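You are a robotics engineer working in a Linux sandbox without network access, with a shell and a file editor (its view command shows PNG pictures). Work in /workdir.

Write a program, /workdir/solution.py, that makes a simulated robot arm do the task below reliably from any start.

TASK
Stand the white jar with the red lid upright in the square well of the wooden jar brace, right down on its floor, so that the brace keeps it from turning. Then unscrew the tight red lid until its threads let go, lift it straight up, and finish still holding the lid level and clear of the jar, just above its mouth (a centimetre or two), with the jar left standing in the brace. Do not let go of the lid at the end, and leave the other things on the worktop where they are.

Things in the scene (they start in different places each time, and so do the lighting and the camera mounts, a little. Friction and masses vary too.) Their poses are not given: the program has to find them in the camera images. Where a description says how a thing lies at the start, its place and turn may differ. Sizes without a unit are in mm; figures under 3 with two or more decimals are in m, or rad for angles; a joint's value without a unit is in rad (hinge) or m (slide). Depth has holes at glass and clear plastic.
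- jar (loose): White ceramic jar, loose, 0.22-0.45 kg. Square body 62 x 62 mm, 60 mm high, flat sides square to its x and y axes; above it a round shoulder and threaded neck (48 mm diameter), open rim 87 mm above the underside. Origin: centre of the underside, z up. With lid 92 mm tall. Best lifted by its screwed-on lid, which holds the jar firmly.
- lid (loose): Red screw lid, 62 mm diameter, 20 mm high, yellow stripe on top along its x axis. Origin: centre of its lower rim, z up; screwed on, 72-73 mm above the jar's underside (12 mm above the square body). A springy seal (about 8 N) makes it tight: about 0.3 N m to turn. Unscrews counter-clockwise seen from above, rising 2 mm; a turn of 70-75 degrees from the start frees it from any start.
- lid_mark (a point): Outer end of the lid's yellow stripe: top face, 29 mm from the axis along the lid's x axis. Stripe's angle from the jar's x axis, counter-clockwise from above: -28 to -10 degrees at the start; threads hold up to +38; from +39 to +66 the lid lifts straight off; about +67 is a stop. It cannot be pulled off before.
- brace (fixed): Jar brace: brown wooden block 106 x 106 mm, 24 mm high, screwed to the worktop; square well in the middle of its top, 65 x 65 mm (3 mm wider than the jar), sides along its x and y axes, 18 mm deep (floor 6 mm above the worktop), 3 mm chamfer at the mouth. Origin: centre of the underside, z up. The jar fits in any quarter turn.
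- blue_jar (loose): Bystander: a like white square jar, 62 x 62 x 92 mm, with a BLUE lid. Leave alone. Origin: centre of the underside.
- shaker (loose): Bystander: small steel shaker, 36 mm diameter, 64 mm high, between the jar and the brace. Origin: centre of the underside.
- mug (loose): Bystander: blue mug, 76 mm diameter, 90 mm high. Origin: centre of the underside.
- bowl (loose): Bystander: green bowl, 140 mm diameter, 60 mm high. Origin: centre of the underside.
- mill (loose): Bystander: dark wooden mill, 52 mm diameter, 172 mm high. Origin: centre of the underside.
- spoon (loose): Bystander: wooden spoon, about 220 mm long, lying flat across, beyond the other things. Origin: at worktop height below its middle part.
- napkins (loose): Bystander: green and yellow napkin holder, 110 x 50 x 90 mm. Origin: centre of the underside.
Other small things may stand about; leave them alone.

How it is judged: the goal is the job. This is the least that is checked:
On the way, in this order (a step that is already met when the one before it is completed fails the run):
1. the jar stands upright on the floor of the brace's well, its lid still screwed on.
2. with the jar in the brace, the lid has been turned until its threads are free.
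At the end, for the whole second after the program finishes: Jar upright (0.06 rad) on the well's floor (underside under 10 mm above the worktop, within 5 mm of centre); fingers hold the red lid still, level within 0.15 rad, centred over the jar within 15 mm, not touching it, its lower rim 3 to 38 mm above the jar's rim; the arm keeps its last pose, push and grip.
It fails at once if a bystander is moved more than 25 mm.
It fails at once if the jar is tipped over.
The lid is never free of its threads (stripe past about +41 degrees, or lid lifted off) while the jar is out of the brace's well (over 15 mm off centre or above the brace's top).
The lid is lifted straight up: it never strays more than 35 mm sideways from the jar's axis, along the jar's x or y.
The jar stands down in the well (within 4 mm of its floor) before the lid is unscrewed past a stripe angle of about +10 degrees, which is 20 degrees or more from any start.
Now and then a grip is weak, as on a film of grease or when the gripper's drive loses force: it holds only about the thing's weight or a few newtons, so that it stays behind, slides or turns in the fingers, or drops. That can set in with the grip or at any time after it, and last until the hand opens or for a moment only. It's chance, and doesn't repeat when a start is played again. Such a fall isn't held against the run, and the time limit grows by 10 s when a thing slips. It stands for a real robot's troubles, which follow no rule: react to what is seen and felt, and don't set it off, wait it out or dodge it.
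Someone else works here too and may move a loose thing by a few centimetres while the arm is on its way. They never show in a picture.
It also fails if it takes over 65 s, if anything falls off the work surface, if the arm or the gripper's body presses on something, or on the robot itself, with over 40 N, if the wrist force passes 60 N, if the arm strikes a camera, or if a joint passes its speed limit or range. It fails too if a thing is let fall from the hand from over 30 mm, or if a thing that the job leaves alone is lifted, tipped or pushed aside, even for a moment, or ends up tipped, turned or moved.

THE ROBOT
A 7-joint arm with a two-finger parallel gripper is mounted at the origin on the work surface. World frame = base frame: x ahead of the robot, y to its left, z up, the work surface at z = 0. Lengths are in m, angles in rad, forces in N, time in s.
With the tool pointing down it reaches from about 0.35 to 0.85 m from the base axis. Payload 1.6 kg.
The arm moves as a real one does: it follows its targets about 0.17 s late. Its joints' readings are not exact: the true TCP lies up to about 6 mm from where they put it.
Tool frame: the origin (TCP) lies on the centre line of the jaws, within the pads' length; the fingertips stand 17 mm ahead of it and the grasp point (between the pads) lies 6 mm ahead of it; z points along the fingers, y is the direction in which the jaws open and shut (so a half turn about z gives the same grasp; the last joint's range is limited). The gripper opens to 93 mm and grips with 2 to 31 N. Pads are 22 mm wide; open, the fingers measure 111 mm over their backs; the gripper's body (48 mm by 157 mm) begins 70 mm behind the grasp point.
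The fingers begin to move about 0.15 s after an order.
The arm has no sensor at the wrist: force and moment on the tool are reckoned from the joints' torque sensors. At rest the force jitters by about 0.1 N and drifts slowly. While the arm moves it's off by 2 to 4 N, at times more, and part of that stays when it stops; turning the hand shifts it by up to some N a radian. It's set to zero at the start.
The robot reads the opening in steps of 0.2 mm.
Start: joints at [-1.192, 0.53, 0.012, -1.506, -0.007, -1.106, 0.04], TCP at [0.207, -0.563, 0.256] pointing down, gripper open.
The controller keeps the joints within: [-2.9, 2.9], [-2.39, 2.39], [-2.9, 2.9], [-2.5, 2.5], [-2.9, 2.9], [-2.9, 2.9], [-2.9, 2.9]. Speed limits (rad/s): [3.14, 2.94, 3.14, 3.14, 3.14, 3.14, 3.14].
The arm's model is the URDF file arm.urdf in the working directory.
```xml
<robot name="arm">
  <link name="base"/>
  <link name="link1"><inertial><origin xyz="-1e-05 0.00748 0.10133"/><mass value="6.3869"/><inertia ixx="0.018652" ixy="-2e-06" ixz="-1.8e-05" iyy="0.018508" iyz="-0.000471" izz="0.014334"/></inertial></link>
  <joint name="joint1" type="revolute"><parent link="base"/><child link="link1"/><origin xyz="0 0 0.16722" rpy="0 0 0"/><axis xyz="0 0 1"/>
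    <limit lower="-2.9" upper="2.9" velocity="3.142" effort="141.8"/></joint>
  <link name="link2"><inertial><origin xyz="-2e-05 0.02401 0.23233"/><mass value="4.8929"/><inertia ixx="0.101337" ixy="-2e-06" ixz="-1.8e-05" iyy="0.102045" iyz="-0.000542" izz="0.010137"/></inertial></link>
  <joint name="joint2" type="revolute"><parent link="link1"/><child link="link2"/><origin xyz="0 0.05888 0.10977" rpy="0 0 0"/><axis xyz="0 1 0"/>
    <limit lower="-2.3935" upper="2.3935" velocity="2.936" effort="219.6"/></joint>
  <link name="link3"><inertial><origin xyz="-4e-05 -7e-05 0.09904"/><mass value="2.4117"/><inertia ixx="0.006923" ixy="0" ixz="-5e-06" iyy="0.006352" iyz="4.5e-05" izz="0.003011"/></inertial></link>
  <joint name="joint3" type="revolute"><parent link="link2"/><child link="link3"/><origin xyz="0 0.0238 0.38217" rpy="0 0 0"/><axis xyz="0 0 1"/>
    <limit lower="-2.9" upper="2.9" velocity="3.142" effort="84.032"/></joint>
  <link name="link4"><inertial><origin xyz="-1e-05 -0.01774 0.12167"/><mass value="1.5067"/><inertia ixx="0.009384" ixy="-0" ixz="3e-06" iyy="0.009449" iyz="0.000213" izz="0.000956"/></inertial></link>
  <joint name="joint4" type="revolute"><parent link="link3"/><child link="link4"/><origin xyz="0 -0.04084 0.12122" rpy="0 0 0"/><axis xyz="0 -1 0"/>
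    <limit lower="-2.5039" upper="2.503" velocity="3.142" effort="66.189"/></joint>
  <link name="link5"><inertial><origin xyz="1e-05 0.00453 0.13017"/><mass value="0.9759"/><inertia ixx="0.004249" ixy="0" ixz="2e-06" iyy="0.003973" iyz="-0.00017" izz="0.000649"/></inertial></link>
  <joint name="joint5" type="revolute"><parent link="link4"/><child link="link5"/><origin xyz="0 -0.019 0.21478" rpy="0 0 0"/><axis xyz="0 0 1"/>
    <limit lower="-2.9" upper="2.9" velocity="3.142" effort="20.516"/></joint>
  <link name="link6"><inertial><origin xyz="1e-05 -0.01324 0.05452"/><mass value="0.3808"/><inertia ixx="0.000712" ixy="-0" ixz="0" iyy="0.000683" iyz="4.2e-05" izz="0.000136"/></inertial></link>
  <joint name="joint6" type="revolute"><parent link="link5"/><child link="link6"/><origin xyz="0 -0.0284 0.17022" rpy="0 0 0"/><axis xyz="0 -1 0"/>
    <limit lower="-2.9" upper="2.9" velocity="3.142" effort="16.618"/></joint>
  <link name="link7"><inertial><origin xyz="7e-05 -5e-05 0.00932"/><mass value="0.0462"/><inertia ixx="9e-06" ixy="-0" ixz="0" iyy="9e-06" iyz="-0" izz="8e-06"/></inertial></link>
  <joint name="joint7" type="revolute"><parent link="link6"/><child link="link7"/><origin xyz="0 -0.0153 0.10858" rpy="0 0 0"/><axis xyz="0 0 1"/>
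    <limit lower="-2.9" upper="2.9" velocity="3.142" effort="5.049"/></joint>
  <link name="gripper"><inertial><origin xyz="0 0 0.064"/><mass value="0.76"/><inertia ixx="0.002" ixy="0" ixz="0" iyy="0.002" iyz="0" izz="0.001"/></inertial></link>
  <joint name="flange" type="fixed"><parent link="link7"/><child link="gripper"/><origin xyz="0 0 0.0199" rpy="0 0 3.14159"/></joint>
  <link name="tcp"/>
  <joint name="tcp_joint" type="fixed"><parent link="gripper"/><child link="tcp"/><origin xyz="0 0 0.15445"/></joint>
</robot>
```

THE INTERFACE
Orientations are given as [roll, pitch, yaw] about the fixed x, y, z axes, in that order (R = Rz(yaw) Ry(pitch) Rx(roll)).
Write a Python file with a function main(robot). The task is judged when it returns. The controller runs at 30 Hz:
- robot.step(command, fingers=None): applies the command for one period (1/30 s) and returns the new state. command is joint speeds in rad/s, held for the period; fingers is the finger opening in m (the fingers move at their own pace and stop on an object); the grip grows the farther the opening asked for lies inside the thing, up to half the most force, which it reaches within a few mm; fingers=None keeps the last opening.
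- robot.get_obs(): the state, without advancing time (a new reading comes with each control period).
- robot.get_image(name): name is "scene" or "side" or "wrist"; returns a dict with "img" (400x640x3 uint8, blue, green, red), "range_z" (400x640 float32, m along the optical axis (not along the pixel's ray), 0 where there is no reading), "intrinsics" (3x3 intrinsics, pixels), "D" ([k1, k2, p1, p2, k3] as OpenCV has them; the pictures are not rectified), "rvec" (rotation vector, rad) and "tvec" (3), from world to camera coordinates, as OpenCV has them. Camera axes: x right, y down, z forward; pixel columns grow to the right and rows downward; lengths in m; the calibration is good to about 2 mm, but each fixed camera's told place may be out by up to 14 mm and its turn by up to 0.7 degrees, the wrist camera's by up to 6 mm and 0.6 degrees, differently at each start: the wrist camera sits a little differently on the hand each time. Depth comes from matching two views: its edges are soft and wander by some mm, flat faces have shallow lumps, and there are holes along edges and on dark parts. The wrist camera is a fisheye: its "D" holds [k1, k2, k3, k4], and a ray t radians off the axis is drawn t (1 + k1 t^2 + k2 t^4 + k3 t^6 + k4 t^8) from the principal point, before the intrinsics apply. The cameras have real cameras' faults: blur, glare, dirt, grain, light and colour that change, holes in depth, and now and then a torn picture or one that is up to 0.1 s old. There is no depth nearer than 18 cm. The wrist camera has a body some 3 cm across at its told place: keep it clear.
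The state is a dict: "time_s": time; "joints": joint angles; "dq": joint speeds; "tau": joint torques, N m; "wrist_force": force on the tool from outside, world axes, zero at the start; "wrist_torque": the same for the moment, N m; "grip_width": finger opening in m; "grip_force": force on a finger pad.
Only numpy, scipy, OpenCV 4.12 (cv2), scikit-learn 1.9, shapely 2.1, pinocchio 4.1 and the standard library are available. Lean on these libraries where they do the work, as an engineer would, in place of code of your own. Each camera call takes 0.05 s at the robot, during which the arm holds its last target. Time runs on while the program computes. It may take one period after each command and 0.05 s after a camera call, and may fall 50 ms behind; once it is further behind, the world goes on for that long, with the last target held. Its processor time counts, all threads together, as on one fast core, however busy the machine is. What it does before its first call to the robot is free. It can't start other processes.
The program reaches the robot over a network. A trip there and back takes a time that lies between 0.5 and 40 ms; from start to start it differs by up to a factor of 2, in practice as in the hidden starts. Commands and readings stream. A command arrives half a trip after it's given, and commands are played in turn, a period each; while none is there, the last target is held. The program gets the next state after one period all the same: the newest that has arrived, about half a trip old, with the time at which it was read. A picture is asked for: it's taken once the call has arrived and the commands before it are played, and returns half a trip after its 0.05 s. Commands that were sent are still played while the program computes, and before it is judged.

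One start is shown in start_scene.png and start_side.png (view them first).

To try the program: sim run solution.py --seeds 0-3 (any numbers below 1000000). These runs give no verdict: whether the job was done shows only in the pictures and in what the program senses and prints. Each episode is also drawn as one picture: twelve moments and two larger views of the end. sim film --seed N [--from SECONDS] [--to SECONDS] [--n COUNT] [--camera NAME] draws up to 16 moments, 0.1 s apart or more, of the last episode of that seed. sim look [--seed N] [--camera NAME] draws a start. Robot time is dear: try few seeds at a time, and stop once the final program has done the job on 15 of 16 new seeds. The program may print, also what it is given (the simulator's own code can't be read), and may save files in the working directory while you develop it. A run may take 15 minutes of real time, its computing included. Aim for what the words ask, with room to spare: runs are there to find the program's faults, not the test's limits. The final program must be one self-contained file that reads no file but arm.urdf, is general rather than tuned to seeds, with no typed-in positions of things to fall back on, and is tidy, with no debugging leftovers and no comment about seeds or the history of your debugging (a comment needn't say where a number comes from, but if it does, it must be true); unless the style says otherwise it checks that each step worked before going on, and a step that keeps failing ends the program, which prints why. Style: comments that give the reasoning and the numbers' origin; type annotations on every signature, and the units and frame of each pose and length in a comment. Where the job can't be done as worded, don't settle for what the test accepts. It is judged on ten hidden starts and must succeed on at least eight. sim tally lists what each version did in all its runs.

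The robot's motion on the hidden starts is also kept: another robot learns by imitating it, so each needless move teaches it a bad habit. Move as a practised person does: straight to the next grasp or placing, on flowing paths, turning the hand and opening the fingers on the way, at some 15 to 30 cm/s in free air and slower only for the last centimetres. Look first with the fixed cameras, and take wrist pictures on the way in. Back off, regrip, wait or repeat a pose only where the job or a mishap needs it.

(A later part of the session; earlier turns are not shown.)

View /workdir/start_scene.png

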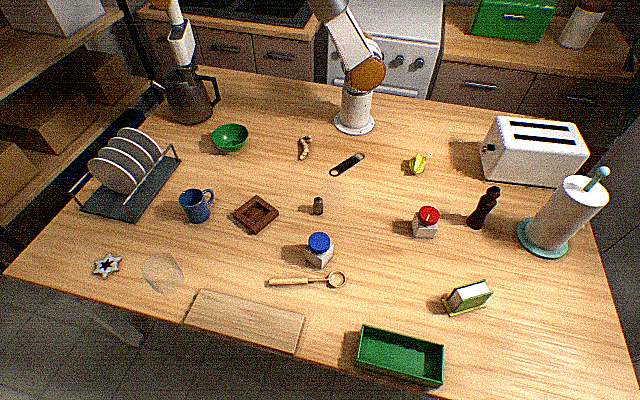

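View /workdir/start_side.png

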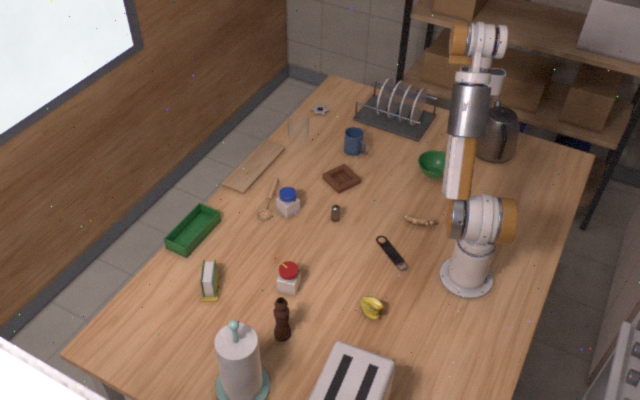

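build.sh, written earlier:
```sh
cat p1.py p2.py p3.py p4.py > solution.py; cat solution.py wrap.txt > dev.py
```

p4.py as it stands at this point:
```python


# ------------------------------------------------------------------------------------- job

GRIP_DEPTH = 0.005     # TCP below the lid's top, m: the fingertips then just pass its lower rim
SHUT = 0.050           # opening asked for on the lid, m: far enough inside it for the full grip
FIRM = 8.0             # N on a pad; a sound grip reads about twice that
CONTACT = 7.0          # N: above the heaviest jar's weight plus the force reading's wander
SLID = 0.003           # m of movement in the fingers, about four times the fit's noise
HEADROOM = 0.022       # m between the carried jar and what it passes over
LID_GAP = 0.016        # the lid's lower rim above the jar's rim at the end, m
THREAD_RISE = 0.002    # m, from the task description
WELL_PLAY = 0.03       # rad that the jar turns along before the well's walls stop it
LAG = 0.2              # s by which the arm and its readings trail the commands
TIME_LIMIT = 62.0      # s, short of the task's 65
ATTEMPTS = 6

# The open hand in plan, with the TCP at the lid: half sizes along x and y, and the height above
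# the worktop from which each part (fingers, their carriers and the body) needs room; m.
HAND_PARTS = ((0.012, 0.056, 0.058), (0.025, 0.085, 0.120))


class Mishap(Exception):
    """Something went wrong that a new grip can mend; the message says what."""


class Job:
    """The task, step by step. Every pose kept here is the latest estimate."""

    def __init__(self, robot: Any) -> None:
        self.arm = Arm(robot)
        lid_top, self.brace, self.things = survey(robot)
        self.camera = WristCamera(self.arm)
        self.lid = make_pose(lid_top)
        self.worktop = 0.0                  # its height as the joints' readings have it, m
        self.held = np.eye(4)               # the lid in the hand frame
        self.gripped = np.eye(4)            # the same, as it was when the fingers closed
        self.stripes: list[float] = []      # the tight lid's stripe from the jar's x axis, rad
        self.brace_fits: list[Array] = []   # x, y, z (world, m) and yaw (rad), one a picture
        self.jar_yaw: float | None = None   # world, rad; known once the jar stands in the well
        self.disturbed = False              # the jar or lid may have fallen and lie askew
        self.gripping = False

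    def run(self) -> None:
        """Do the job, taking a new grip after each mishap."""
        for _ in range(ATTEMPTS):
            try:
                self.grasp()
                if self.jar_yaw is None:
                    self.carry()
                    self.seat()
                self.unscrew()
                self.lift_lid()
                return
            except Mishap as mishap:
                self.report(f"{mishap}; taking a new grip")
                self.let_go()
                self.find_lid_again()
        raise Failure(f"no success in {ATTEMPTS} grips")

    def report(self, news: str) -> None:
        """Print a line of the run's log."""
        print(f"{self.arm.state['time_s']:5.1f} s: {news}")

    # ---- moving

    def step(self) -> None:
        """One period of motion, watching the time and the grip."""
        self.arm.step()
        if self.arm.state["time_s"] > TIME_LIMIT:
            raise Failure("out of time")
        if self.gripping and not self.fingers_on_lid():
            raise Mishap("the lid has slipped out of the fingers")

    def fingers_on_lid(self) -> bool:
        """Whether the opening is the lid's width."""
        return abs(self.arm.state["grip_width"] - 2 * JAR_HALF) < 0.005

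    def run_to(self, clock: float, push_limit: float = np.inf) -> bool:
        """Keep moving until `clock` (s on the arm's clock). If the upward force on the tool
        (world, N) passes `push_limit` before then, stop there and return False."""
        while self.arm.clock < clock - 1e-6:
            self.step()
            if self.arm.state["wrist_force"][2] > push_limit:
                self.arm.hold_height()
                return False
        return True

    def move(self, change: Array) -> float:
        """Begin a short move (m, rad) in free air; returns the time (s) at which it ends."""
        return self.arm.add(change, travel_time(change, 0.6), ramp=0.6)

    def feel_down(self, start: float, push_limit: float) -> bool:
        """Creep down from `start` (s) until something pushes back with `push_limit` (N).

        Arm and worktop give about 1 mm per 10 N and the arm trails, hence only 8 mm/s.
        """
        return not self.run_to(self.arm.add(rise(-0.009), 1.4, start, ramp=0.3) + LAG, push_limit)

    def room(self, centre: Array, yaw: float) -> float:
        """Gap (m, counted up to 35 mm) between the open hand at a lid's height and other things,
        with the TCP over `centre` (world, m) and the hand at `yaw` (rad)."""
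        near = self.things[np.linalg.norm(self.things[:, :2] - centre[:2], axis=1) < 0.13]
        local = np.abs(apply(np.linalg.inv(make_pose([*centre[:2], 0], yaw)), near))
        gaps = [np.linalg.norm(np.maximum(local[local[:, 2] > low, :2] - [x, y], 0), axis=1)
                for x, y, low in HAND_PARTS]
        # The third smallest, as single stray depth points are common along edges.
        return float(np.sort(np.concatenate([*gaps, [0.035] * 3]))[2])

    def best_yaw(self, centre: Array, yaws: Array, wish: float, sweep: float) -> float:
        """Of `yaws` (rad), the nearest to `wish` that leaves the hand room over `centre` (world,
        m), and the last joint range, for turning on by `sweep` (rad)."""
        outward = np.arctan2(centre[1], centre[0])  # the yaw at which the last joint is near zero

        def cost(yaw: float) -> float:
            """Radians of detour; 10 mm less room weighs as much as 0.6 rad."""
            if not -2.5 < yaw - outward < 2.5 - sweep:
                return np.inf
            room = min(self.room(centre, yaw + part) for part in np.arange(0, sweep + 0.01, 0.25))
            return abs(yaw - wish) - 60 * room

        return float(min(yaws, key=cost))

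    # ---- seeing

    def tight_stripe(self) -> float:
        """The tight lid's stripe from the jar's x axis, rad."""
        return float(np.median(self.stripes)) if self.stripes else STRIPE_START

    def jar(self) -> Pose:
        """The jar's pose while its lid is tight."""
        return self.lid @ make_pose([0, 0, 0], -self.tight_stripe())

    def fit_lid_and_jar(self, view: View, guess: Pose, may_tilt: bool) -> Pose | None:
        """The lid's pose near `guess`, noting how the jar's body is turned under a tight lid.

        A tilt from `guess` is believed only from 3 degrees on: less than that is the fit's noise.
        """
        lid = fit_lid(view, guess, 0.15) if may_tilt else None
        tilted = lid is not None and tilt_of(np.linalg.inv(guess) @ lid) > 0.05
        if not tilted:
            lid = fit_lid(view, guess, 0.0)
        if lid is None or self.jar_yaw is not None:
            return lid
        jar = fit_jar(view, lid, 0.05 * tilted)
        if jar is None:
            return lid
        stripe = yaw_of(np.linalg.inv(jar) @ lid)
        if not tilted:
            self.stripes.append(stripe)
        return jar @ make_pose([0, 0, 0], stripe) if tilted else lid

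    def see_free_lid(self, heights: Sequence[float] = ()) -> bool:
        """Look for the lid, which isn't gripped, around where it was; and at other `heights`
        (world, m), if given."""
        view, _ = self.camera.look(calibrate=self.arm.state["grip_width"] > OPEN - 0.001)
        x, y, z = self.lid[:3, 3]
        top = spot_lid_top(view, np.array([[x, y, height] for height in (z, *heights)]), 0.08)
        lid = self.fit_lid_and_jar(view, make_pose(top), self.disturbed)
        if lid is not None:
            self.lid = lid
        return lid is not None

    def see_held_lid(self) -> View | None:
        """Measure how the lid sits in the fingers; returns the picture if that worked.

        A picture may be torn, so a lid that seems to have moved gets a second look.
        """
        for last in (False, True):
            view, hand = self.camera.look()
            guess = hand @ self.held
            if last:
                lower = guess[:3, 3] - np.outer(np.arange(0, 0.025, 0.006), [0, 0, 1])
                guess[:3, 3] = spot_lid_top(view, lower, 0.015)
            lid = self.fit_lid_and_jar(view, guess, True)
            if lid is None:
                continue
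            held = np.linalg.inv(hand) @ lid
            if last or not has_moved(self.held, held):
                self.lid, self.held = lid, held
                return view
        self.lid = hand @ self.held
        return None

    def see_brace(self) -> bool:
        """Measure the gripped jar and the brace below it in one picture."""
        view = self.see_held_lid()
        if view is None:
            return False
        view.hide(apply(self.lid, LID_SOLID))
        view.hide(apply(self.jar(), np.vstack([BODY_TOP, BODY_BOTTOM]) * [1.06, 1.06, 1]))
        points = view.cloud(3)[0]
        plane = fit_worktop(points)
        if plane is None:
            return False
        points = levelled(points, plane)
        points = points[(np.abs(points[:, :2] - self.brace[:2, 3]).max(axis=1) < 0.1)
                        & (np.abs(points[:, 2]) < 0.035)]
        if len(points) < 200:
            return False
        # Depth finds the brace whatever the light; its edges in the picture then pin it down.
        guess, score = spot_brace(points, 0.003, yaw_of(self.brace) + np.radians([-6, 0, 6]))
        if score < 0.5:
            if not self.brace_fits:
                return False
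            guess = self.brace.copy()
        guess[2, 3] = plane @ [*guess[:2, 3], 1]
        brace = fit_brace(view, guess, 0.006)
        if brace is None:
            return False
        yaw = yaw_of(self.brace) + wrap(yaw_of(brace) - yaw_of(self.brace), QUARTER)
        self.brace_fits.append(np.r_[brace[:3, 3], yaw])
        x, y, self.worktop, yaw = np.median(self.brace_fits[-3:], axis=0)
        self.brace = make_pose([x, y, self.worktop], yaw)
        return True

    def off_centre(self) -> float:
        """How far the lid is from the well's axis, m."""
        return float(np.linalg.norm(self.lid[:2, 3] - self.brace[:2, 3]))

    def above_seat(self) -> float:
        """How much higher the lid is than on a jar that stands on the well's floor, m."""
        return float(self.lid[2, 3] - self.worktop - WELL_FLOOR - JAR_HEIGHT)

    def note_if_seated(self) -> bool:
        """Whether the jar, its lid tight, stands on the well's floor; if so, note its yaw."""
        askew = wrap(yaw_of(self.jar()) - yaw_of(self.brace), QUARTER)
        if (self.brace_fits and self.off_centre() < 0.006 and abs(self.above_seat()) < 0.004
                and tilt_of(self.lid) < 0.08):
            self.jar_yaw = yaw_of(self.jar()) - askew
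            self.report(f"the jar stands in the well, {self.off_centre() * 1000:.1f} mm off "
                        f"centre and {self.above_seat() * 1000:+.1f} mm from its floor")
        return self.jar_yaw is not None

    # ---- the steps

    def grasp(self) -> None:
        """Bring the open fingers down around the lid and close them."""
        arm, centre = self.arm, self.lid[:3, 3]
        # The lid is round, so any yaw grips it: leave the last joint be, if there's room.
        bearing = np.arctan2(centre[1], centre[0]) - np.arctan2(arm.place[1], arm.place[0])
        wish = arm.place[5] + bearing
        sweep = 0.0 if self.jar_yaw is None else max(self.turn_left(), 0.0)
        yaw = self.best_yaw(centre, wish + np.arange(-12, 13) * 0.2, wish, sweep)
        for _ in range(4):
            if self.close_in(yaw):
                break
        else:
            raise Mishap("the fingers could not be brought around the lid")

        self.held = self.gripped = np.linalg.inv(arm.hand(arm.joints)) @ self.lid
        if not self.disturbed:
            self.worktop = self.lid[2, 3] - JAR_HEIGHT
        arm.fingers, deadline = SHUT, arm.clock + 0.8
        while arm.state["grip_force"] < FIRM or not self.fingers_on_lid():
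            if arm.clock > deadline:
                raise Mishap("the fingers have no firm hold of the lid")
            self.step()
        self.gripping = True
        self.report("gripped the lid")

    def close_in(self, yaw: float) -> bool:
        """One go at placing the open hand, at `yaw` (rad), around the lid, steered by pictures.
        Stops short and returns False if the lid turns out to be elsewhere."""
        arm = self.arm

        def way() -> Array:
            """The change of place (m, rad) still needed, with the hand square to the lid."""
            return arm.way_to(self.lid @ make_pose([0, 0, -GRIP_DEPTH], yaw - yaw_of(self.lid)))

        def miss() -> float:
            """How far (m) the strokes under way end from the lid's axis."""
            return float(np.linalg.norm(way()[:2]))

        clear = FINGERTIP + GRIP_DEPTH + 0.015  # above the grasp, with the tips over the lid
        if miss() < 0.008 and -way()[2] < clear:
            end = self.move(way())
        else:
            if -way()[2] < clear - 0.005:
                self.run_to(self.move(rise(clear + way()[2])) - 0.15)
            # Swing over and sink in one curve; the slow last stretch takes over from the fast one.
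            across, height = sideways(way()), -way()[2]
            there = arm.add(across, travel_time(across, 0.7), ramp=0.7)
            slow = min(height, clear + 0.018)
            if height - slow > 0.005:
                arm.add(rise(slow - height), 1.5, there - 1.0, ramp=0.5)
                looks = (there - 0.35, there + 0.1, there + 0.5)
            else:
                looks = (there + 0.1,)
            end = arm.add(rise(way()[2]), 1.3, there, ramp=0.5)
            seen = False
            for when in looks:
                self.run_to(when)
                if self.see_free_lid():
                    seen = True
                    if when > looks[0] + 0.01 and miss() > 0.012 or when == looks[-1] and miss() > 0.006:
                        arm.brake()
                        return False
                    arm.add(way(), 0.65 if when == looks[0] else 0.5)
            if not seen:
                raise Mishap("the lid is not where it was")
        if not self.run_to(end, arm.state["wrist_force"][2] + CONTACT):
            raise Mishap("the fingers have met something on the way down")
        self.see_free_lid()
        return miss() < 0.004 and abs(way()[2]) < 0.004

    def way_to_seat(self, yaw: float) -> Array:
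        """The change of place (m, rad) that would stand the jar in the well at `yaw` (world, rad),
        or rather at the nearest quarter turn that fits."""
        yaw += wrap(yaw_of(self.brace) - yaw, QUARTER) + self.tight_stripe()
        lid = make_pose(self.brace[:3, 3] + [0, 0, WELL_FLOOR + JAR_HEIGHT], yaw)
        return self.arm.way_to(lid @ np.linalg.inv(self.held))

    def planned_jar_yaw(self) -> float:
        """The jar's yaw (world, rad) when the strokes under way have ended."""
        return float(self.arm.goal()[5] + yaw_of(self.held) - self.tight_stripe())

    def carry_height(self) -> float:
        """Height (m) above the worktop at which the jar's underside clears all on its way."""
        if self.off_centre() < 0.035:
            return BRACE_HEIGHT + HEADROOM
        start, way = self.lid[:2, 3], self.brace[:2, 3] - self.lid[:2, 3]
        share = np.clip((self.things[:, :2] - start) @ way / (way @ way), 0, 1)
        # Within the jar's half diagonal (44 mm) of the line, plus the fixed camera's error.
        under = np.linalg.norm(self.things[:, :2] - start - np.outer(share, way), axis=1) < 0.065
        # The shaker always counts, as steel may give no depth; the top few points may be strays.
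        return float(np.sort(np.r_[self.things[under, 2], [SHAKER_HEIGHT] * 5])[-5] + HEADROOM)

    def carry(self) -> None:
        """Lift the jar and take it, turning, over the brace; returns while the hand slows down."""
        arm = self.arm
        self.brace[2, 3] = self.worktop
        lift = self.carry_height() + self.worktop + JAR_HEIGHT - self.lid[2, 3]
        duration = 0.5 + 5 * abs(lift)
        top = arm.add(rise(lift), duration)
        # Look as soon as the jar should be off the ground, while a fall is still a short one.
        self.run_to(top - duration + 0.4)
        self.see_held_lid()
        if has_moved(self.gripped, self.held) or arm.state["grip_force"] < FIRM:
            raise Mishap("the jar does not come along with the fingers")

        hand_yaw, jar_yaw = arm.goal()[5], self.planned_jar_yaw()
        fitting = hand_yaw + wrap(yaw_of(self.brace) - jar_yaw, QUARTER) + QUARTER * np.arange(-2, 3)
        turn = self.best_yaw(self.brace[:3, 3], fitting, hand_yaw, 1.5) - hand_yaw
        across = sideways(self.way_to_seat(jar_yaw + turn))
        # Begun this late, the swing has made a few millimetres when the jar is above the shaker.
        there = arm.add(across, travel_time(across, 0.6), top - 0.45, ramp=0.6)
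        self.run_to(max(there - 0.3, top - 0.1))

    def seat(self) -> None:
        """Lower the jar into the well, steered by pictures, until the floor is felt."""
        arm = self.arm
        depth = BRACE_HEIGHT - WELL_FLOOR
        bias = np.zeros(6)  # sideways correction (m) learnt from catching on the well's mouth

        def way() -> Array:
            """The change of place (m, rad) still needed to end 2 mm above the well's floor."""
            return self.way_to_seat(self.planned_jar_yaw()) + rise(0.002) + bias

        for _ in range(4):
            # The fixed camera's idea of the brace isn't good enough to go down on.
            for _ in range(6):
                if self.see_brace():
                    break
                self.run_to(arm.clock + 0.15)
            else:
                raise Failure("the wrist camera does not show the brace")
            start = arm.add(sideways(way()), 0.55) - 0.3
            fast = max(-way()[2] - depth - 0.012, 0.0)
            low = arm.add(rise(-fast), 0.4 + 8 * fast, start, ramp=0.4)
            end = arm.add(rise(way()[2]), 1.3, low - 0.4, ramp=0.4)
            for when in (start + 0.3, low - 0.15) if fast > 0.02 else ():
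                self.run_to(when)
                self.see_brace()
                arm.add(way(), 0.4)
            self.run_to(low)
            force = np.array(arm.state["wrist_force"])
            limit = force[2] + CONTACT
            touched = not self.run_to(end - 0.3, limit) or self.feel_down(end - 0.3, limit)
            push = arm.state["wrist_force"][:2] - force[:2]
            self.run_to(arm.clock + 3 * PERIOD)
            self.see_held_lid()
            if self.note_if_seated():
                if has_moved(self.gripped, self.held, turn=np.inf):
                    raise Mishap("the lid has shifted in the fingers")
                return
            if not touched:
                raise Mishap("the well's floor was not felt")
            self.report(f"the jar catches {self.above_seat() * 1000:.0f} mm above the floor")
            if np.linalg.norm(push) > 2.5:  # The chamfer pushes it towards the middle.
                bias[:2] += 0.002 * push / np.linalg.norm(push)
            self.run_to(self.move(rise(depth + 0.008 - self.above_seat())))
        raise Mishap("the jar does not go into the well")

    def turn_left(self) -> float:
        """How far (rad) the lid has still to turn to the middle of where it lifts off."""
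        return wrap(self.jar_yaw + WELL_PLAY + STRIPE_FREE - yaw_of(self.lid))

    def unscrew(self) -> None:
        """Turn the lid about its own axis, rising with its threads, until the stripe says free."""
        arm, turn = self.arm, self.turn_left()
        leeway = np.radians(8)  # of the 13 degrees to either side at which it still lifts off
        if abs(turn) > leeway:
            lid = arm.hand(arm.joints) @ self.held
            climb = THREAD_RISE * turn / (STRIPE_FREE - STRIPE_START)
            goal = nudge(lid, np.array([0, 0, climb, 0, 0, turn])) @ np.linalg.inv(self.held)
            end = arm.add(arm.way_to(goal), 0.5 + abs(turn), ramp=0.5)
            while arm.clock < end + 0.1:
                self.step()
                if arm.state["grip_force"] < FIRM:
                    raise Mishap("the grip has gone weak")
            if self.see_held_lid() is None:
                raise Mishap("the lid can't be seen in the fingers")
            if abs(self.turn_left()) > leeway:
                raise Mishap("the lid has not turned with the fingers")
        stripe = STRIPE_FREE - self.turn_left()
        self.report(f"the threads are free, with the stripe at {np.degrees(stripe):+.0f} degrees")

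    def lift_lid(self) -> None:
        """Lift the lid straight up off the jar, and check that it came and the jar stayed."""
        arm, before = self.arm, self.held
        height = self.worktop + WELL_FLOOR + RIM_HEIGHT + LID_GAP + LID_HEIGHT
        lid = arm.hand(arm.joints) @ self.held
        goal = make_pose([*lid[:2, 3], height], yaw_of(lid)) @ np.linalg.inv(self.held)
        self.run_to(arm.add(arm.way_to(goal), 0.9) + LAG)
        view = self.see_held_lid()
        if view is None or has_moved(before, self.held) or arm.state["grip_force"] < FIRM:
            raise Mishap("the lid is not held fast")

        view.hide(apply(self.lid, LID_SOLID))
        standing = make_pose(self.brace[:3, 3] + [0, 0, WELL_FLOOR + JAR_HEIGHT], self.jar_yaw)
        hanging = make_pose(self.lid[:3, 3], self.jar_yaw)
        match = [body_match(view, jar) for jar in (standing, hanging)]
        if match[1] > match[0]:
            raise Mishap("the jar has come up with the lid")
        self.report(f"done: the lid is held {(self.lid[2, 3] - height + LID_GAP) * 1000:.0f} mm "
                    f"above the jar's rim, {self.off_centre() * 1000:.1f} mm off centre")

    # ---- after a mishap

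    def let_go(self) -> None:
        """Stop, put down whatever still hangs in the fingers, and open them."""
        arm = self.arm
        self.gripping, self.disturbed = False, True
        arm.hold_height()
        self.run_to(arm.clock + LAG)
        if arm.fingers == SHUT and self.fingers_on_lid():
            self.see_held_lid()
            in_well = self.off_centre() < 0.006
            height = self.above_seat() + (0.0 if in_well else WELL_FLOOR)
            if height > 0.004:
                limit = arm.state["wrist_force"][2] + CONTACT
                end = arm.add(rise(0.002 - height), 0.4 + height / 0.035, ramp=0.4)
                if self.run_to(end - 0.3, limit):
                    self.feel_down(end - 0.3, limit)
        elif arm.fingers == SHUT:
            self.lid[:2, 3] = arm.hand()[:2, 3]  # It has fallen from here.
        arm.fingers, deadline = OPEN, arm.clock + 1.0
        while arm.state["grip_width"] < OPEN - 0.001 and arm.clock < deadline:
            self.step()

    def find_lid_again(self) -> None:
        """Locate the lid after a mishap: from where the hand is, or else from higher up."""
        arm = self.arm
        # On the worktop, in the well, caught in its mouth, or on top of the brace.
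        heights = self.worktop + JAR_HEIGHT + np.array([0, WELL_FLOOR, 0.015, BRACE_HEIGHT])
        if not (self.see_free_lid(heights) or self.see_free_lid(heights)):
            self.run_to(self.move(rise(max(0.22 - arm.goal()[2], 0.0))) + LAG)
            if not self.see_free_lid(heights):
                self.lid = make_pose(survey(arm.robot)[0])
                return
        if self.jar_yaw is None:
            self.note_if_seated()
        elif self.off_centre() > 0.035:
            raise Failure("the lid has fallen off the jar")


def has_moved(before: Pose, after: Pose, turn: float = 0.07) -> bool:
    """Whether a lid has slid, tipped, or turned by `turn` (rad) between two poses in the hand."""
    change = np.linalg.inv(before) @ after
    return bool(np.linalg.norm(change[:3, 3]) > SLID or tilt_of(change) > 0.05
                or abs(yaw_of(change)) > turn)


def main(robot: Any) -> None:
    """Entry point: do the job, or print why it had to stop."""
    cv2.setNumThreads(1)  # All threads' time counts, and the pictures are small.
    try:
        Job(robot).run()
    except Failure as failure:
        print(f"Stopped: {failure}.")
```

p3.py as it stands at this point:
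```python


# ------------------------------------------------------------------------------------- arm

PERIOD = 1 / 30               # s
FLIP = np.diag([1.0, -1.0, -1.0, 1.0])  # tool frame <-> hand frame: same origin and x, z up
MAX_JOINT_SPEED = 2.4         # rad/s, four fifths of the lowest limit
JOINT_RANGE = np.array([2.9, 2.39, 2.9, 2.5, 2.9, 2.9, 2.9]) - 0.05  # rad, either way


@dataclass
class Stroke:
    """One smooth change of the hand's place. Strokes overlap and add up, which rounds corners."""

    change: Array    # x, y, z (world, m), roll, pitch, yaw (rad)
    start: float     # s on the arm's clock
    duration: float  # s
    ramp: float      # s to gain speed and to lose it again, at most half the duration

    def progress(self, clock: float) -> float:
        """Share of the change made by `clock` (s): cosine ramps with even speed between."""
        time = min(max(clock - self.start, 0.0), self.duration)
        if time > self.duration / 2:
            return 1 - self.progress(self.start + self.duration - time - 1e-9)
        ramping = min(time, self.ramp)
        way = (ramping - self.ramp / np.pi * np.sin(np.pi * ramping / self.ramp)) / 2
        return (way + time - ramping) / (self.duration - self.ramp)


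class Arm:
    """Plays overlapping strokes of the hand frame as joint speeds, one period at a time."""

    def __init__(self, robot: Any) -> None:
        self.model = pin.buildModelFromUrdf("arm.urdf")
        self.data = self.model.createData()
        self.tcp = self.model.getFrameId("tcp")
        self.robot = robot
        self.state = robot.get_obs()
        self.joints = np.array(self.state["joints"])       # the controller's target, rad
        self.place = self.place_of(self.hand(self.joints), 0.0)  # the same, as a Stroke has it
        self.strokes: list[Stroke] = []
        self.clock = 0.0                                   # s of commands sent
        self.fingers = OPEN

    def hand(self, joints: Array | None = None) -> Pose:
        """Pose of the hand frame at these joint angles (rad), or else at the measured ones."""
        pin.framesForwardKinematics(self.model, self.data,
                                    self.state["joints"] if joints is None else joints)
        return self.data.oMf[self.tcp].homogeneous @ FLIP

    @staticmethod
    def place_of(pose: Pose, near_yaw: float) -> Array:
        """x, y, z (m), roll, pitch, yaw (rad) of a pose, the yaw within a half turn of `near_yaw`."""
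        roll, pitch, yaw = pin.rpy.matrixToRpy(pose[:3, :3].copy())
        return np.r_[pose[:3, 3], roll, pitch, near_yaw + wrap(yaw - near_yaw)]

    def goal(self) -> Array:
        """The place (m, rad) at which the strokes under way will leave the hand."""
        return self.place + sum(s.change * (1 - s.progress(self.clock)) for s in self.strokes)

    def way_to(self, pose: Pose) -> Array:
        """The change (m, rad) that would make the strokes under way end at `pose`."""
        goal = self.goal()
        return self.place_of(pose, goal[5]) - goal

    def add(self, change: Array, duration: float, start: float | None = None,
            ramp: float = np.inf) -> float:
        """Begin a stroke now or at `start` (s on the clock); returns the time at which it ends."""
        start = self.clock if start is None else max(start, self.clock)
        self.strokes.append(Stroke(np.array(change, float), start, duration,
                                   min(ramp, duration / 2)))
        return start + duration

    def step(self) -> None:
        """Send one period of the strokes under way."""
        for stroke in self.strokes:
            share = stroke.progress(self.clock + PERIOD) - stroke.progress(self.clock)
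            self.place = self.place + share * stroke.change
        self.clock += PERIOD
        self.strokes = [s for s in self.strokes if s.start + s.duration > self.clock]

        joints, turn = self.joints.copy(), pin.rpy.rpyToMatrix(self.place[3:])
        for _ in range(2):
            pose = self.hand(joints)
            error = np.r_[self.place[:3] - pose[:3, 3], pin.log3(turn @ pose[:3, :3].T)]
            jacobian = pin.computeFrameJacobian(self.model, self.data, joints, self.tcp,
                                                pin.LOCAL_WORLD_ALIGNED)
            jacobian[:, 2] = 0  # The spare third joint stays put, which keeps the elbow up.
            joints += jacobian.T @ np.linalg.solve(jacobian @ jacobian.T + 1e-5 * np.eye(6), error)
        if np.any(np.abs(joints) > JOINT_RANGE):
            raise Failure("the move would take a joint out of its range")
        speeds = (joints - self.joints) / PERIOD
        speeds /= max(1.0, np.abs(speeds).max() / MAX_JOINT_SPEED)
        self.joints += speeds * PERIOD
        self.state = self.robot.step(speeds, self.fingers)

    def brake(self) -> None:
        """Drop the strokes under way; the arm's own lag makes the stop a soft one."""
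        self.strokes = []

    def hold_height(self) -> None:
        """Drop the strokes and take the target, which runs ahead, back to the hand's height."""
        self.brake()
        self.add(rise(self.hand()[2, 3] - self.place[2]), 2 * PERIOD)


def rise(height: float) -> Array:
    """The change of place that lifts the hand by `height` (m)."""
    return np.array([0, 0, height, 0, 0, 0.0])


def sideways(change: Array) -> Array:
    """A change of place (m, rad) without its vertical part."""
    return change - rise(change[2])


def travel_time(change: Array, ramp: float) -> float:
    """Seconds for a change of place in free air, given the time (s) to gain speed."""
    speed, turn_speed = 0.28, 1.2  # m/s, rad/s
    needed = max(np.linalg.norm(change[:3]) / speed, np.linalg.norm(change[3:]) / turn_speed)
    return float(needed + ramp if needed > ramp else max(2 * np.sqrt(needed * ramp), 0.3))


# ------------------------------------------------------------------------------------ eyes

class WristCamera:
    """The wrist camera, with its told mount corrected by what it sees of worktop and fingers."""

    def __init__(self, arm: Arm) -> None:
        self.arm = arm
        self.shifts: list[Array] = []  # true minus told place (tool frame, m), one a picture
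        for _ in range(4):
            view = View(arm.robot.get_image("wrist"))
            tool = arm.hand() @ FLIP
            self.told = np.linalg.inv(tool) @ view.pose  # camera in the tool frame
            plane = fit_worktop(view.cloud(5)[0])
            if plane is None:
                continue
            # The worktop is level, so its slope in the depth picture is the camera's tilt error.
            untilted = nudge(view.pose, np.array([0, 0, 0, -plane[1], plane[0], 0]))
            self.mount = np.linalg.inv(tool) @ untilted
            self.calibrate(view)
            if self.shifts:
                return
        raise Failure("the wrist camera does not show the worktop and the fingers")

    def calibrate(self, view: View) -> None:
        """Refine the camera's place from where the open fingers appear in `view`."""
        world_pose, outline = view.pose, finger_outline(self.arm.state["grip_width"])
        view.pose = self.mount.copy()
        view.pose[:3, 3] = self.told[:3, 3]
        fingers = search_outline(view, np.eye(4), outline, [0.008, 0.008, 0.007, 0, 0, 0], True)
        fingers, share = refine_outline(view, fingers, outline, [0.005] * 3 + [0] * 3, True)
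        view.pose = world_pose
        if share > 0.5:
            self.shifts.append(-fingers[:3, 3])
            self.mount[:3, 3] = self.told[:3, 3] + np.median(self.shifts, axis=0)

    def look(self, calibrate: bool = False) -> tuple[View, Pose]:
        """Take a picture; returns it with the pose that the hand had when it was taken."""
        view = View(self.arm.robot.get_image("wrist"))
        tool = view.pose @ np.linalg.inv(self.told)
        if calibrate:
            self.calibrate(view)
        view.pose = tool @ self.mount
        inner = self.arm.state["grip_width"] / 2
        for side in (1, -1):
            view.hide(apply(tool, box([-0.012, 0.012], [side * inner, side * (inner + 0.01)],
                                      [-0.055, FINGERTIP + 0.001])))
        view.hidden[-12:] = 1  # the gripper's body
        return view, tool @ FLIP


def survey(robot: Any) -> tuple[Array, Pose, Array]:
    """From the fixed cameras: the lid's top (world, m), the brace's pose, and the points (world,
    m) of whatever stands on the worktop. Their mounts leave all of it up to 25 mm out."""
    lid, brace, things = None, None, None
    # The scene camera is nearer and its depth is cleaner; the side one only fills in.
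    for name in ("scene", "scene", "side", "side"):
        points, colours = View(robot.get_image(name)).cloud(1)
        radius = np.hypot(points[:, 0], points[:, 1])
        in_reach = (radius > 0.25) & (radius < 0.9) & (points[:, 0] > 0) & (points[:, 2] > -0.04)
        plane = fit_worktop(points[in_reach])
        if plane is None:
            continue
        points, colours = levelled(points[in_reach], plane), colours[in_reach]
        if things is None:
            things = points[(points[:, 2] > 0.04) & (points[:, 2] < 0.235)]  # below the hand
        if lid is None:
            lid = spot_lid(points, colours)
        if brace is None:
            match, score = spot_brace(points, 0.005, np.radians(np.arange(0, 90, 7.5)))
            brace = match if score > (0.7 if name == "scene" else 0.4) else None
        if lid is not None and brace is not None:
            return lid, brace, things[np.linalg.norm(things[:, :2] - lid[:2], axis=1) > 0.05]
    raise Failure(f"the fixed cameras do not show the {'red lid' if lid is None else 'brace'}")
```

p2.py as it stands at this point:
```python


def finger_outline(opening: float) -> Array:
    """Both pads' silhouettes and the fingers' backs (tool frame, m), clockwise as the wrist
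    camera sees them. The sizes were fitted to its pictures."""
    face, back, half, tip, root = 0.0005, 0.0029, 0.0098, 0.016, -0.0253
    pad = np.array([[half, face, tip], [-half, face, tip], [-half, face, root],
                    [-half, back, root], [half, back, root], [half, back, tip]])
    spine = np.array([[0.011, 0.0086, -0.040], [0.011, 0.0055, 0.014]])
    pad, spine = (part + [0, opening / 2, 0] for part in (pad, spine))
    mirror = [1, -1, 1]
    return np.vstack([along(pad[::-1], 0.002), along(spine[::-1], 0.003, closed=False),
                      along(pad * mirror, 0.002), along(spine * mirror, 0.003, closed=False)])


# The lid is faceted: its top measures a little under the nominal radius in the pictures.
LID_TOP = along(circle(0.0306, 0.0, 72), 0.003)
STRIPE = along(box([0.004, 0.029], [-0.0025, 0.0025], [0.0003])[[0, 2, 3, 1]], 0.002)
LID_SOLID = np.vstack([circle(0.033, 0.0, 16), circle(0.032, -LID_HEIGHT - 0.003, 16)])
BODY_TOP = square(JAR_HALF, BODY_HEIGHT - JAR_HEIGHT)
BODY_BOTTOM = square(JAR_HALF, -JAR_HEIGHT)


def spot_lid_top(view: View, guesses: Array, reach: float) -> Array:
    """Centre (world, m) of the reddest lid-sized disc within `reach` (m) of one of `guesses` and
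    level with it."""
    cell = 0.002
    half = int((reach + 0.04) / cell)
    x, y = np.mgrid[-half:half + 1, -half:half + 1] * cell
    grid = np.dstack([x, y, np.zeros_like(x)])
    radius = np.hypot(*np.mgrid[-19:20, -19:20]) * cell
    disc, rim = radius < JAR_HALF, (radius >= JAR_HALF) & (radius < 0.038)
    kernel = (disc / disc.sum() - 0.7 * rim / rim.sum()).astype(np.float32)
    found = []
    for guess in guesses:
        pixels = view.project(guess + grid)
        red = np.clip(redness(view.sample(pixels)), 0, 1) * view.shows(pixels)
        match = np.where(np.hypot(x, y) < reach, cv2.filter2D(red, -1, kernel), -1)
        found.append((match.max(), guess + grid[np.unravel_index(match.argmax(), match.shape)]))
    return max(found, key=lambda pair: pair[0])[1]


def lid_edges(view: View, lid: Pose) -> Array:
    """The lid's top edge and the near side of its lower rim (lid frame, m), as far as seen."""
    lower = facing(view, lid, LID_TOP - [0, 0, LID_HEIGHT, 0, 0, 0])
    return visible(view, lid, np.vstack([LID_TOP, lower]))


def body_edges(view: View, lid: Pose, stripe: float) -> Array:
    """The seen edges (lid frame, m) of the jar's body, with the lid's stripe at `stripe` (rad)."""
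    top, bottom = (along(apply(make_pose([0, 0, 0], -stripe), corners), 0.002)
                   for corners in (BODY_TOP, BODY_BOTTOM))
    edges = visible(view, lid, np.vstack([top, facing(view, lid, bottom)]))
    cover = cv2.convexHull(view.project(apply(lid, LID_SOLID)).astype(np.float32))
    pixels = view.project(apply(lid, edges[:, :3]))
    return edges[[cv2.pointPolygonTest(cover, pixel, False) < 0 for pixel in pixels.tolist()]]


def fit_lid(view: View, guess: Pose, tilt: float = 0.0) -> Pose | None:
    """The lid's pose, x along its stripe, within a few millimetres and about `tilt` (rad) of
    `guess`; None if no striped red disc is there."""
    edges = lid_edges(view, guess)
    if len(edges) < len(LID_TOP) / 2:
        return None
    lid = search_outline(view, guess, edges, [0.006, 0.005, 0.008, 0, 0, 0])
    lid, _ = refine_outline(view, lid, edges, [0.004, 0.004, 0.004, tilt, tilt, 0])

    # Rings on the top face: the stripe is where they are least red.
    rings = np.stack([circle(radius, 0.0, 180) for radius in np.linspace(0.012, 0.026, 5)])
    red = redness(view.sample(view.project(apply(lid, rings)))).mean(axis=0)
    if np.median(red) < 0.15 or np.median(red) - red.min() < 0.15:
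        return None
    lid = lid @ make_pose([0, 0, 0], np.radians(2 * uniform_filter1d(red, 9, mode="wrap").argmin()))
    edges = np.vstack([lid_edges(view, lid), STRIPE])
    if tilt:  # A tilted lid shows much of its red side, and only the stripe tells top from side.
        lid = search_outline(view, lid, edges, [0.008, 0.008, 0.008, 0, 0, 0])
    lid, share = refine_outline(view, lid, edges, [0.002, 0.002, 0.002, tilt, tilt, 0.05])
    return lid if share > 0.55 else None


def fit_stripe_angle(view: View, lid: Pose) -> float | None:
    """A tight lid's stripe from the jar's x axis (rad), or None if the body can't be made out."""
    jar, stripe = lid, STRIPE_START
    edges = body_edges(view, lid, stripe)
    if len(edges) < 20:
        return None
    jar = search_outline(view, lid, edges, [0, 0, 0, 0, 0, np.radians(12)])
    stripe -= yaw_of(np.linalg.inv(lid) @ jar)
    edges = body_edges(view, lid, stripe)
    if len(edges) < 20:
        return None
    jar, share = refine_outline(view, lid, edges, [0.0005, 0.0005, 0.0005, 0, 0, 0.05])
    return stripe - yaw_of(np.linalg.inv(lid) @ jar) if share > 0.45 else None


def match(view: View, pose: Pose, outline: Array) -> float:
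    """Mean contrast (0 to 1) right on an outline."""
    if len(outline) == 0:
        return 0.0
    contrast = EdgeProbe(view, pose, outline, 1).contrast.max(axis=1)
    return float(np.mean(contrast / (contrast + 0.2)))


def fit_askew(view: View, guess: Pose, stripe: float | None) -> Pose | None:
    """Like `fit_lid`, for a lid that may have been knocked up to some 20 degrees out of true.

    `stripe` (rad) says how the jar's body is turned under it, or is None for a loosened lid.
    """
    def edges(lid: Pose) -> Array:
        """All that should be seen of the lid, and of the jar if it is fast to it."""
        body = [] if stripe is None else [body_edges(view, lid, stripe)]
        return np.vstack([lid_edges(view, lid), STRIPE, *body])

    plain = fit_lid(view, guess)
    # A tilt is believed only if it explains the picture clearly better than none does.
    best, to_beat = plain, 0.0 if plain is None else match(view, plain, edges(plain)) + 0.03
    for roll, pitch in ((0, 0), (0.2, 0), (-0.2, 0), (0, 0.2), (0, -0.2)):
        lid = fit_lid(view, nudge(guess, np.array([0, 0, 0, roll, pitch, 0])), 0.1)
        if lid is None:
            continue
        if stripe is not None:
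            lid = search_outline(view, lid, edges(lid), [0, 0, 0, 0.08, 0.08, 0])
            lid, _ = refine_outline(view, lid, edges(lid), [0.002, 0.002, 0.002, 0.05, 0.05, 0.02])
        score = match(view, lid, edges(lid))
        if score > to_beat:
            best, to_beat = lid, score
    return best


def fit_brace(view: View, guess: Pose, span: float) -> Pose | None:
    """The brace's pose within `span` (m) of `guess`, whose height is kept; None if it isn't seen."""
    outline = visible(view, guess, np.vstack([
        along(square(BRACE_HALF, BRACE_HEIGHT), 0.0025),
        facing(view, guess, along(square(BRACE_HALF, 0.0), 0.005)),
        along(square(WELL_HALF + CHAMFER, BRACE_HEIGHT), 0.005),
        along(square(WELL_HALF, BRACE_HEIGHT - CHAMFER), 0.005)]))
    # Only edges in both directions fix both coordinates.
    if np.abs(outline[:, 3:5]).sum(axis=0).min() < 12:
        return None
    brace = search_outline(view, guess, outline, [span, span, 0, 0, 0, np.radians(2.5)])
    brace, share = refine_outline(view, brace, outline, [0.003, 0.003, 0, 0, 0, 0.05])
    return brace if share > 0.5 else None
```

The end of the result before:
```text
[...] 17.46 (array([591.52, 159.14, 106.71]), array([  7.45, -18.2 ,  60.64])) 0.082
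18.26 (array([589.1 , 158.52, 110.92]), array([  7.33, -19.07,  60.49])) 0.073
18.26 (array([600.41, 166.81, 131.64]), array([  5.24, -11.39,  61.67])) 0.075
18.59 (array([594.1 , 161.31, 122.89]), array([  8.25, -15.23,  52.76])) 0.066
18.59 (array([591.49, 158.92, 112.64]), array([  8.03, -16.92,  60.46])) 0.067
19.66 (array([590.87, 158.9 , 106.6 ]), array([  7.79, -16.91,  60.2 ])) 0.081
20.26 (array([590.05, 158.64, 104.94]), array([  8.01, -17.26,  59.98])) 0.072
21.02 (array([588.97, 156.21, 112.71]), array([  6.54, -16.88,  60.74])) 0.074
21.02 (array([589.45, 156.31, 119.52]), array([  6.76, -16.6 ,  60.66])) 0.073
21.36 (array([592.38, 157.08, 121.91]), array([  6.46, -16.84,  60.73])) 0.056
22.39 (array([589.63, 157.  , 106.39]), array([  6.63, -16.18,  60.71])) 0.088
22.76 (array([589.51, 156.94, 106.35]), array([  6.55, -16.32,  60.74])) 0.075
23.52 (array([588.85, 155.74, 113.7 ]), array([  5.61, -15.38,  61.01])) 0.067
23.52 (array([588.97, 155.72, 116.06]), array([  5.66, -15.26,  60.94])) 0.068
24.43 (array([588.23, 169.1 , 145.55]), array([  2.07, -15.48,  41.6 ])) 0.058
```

```bash
cd /workdir; python3 - <<'E'
s=open('p4.py').read()
def cut(a,b,new):
    global s
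    i=s.index(a);j=s.index(b,i);s=s[:i]+new+s[j:]
cut('    def fit_lid_and_jar','    def off_centre','''    def measure_lid(self, view: View, guess: Pose, askew: bool) -> Pose | None:
        """The lid's pose near `guess`, tilted from it only if it may be `askew`. Also notes how
        the jar's body is turned under a tight lid."""
        tight = self.jar_yaw is None
        if askew:
            return fit_askew(view, guess, self.tight_stripe() if tight else None)
        lid = fit_lid(view, guess)
        stripe = fit_stripe_angle(view, lid) if tight and lid is not None else None
        if stripe is not None:
            self.stripes.append(stripe)
        return lid

    def see_free_lid(self, heights: Sequence[float] = ()) -> bool:
        """Look for the lid, which isn't gripped, around where it was; and at other `heights`
        (world, m), if given."""
        view, _ = self.camera.look(calibrate=self.arm.state["grip_width"] > OPEN - 0.001)
        x, y, z = self.lid[:3, 3]
        top = spot_lid_top(view, np.array([[x, y, height] for height in (z, *heights)]), 0.08)
        lid = self.measure_lid(view, make_pose(top), self.disturbed)
        if lid is not None:
            self.lid = lid
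        return lid is not None

    def see_held_lid(self) -> View | None:
        """Measure how the lid sits in the fingers; returns the picture if that worked.

        A picture may be torn, so a lid that seems to have moved gets a second, wider look.
        """
        for again in (False, True):
            view, hand = self.camera.look()
            guess = hand @ self.held
            if again:
                lower = guess[:3, 3] - np.outer(np.arange(0, 0.025, 0.006), [0, 0, 1])
                guess[:3, 3] = spot_lid_top(view, lower, 0.015)
            lid = self.measure_lid(view, guess, again or self.disturbed)
            if lid is None:
                continue
            held = np.linalg.inv(hand) @ lid
            if again or not has_moved(self.held, held):
                self.lid, self.held = lid, held
                return view
        self.lid = hand @ self.held
        return None

    def see_brace(self) -> bool:
        """Measure the gripped jar and the brace below it in one picture."""
        view = self.see_held_lid()
        if view is None:
            return False
        view.hide(apply(self.lid, LID_SOLID))
        view.hide(apply(self.jar(), np.vstack([BODY_TOP, BODY_BOTTOM]) * [1.06, 1.06, 1]))
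        brace = fit_brace(view, self.brace)
        if brace is None:
            return False
        yaw = yaw_of(self.brace) + wrap(yaw_of(brace) - yaw_of(self.brace), QUARTER)
        self.brace_fits.append(np.r_[brace[:3, 3], yaw])
        x, y, self.worktop, yaw = np.median(self.brace_fits, axis=0)
        self.brace = make_pose([x, y, self.worktop], yaw)
        return True

    def brace_confirmed(self) -> bool:
        """Whether two pictures agree with the brace's estimate; a single one may be stale."""
        return sum(np.linalg.norm(fit[:3] - self.brace[:3, 3]) < 0.0015
                   for fit in self.brace_fits) >= 2

''')
cut('            seen = False','        if not self.run_to(end, arm','''            heights = []
            for when in looks:
                self.run_to(when)
                if not self.see_free_lid():
                    continue
                # A stale picture, taken on the way down, shows the lid too low.
                heights.append(self.lid[2, 3])
                self.lid[2, 3] = np.median(heights)
                if miss() > (0.006 if when == looks[-1] else np.inf if when == looks[0] else 0.025):
                    arm.brake()
                    return False
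                arm.add(way(), 0.65 if when == looks[0] else 0.5)
            if not heights:
                raise Mishap("the lid is not where it was")
''')
s=s.replace('''return miss() < 0.004 and abs(way()[2]) < 0.004''','''return miss() < 0.004 and abs(way()[2]) < 0.005''')
s=s.replace('''        self.held = self.gripped = np.linalg.inv(arm.hand(arm.joints)) @ self.lid
''','''        self.held = np.linalg.inv(arm.hand(arm.joints)) @ self.lid
''')
s=s.replace('''        self.gripped = np.eye(4)            # the same, as it was when the fingers closed
''','')
s=s.replace('''        self.see_held_lid()
        if has_moved(self.gripped, self.held) or arm.state["grip_force"] < FIRM:''','''        gripped = self.held
        self.see_held_lid()
        if gripped[2, 3] - self.held[2, 3] > SLID or arm.state["grip_force"] < FIRM:''')
s=s.replace('''        arm = self.arm
        depth = BRACE''','''        arm = self.arm
        depth = BRACE''')
s=s.replace('''                if has_moved(self.gripped, self.held, turn=np.inf):
                    raise Mishap("the lid has shifted in the fingers")''','''                if np.linalg.norm(self.held[:3, 3] - [0, 0, GRIP_DEPTH]) > 0.006:
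                    raise Mishap("the lid has slid in the fingers")''')
s=s.replace('''                self.see_brace()
                arm.add(way(), 0.4)''','''                self.see_brace()
                if not self.brace_confirmed():
                    self.see_brace()
                arm.add(way(), 0.4)''')
s=s.replace('''            self.report(f"the jar catches''','''            self.disturbed = True
            self.report(f"the jar catches''')
cut('        view.hide(apply(self.lid, LID_SOLID))\n        standing','        self.report(f"done','''        view.hide(apply(self.lid, LID_SOLID))
        standing = make_pose(self.brace[:3, 3] + [0, 0, WELL_FLOOR + JAR_HEIGHT], self.jar_yaw)
        hanging = make_pose(self.lid[:3, 3], self.jar_yaw)
        if match_body(view, hanging) > match_body(view, standing) + 0.05:
            raise Mishap("the jar has come up with the lid")
''')
s=s.replace("self.lid = make_pose(survey(arm.robot)[0])","self.lid = make_pose(survey(arm.robot, self.brace)[0] + [0, 0, self.worktop])")
cut('def has_moved','def main','''def has_moved(before: Pose, after: Pose) -> bool:
    """Whether a lid has slid, tipped or turned between two of its poses in the hand frame."""
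    change = np.linalg.inv(before) @ after
    return bool(np.linalg.norm(change[:3, 3]) > SLID or tilt_of(change) > 0.05
                or abs(yaw_of(change)) > 0.07)


''')
open('p4.py','w').write(s)

s=open('p3.py').read()
s=s.replace("def survey(robot: Any) ->","def survey(robot: Any, brace: Pose | None = None) ->").replace("lid, brace, things = None, None, None","lid, things = None, None")
s=s.replace('''the brace's pose, and the points (world,
    m) of whatever stands on the worktop. Their mounts leave all of it up to 25 mm out."""''','''the brace's pose unless it's given, and
    points (world, m) of whatever else stands about. The mounts leave it all up to 25 mm out."""''')
open('p3.py','w').write(s)

s=open('p2.py').read()
s=s[:s.index('def fit_brace')]+'''def match_body(view: View, jar: Pose) -> float:
    """How well (0 to 1) the top edges of the jar's body show about where `jar` puts them."""
    edges = visible(view, jar, along(BODY_TOP, 0.002))
    if len(edges) < 10:
        return 0.0
    return match(view, search_outline(view, jar, edges, [0.002, 0.002, 0, 0, 0, 0.06]), edges)


def fit_brace(view: View, guess: Pose) -> Pose | None:
    """The brace's pose, within some centimetres of `guess`, in a wrist picture; None if unseen."""
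    points = view.cloud(3)[0]
    plane = fit_worktop(points)
    if plane is None:
        return None
    points = levelled(points, plane)
    points = points[(np.abs(points[:, :2] - guess[:2, 3]).max(axis=1) < 0.1)
                    & (np.abs(points[:, 2]) < 0.035)]
    if len(points) < 300:
        return None
    brace, score = spot_brace(points, 0.003, yaw_of(guess) + np.radians([-6, 0, 6]))
    if score < 0.5:
        return None
    brace = settle_brace(points, brace)
    brace[2, 3] = plane @ [*brace[:2, 3], 1]

    # Depth is good to a millimetre or so whatever the light. The picture's edges are sharper, but
    # grain and shadows can mislead them: so they're sought only close by, and get half the say.
    edges = visible(view, brace, np.vstack([
        along(square(BRACE_HALF, BRACE_HEIGHT), 0.0025),
        facing(view, brace, along(square(BRACE_HALF, 0.0), 0.005)),
        along(square(WELL_HALF + CHAMFER, BRACE_HEIGHT), 0.005),
        along(square(WELL_HALF, BRACE_HEIGHT - CHAMFER), 0.005)]))
    if len(edges) < 30:
        return brace
    sharp = search_outline(view, brace, edges, [0.002, 0.002, 0, 0, 0, 0.03])
    sharp, share = refine_outline(view, sharp, edges, [0.002, 0.002, 0, 0, 0, 0.03])
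    if share < 0.5:
        return brace
    return make_pose((brace[:3, 3] + sharp[:3, 3]) / 2,
                     yaw_of(brace) + wrap(yaw_of(sharp) - yaw_of(brace)) / 2)
'''
s=s.replace("    jar, stripe = lid, STRIPE_START\n","    stripe = STRIPE_START\n")
open('p2.py','w').write(s)

s=open('wrap.txt').read()
s=s.replace(", a[2])",")").replace("('fit_lid', 'fit_jar', 'fit_brace')","('fit_lid', 'fit_askew', 'settle_brace', 'fit_brace')").replace("body_match","match_body")
s=s.replace("_spy('has_moved'","_spy('fit_stripe_angle', lambda r, a: r and round(float(np.degrees(r)),1))\n_spy('has_moved'")
s=s.replace("s.pics.append(dict(im,name=n,","s.pics.append(dict(im,range_z=im['range_z'] if len(s.pics)<15 else im['range_z'][:1],name=n,").replace("pics=r.pics,","pics=r.pics[:55],")
open('wrap.txt','w').write(s)
E
rm data/r14419985.pkl; sh build.sh; sim run dev.py --seeds 1,5-7 | grep -v drawn
```

```text
seed 1: ran (13.92 s, 0.15 s of it while the program computed)
  peaks (forces smoothed over 0.04 s; joint_speed as a share of its limit): {'wrist_N': 5.96, 'joint_speed': 0.32}
  printed:
      4.6 s: gripped the lid
      9.3 s: the jar stands in the well, 0.1 mm off centre and -0.6 mm from its floor
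     11.4 s: the threads are free, with the stripe at +53 degrees
     12.5 s: done: the lid is held 16 mm above the jar's rim, 0.2 mm off centre
    data/r14699632.pkl
seed 5: stopped at 5.35 s: the force at the wrist passed 60 N (5.35 s, 0.16 s of it while the program computed)
  peaks (forces smoothed over 0.04 s; joint_speed as a share of its limit): {'wrist_N': 65.16, 'joint_speed': 0.16}
  printed:
      4.6 s: gripped the lid
      5.0 s: the jar does not come along with the fingers; taking a new grip
    data/r14695166.pkl
seed 6: ran (15.66 s, 0.16 s of it while the program computed)
  peaks (forces smoothed over 0.04 s; joint_speed as a share of its limit): {'wrist_N': 7.94, 'joint_speed': 0.32}
  printed:
      6.0 s: gripped the lid
     10.9 s: the jar stands in the well, 0.1 mm off centre and -1.6 mm from its floor
     13.1 s: the threads are free, with the stripe at +54 degrees
     14.3 s: done: the lid is held 16 mm above the jar's rim, 0.4 mm off centre
    data/r14699459.pkl
seed 7: stopped at 5.74 s: the force at the wrist passed 60 N (5.74 s, 0.16 s of it while the program computed)
  peaks (forces smoothed over 0.04 s; joint_speed as a share of its limit): {'wrist_N': 79.19, 'joint_speed': 0.19}
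  printed:
      5.0 s: gripped the lid
      5.4 s: the jar does not come along with the fingers; taking a new grip
    data/r14695425.pkl
4 run
```

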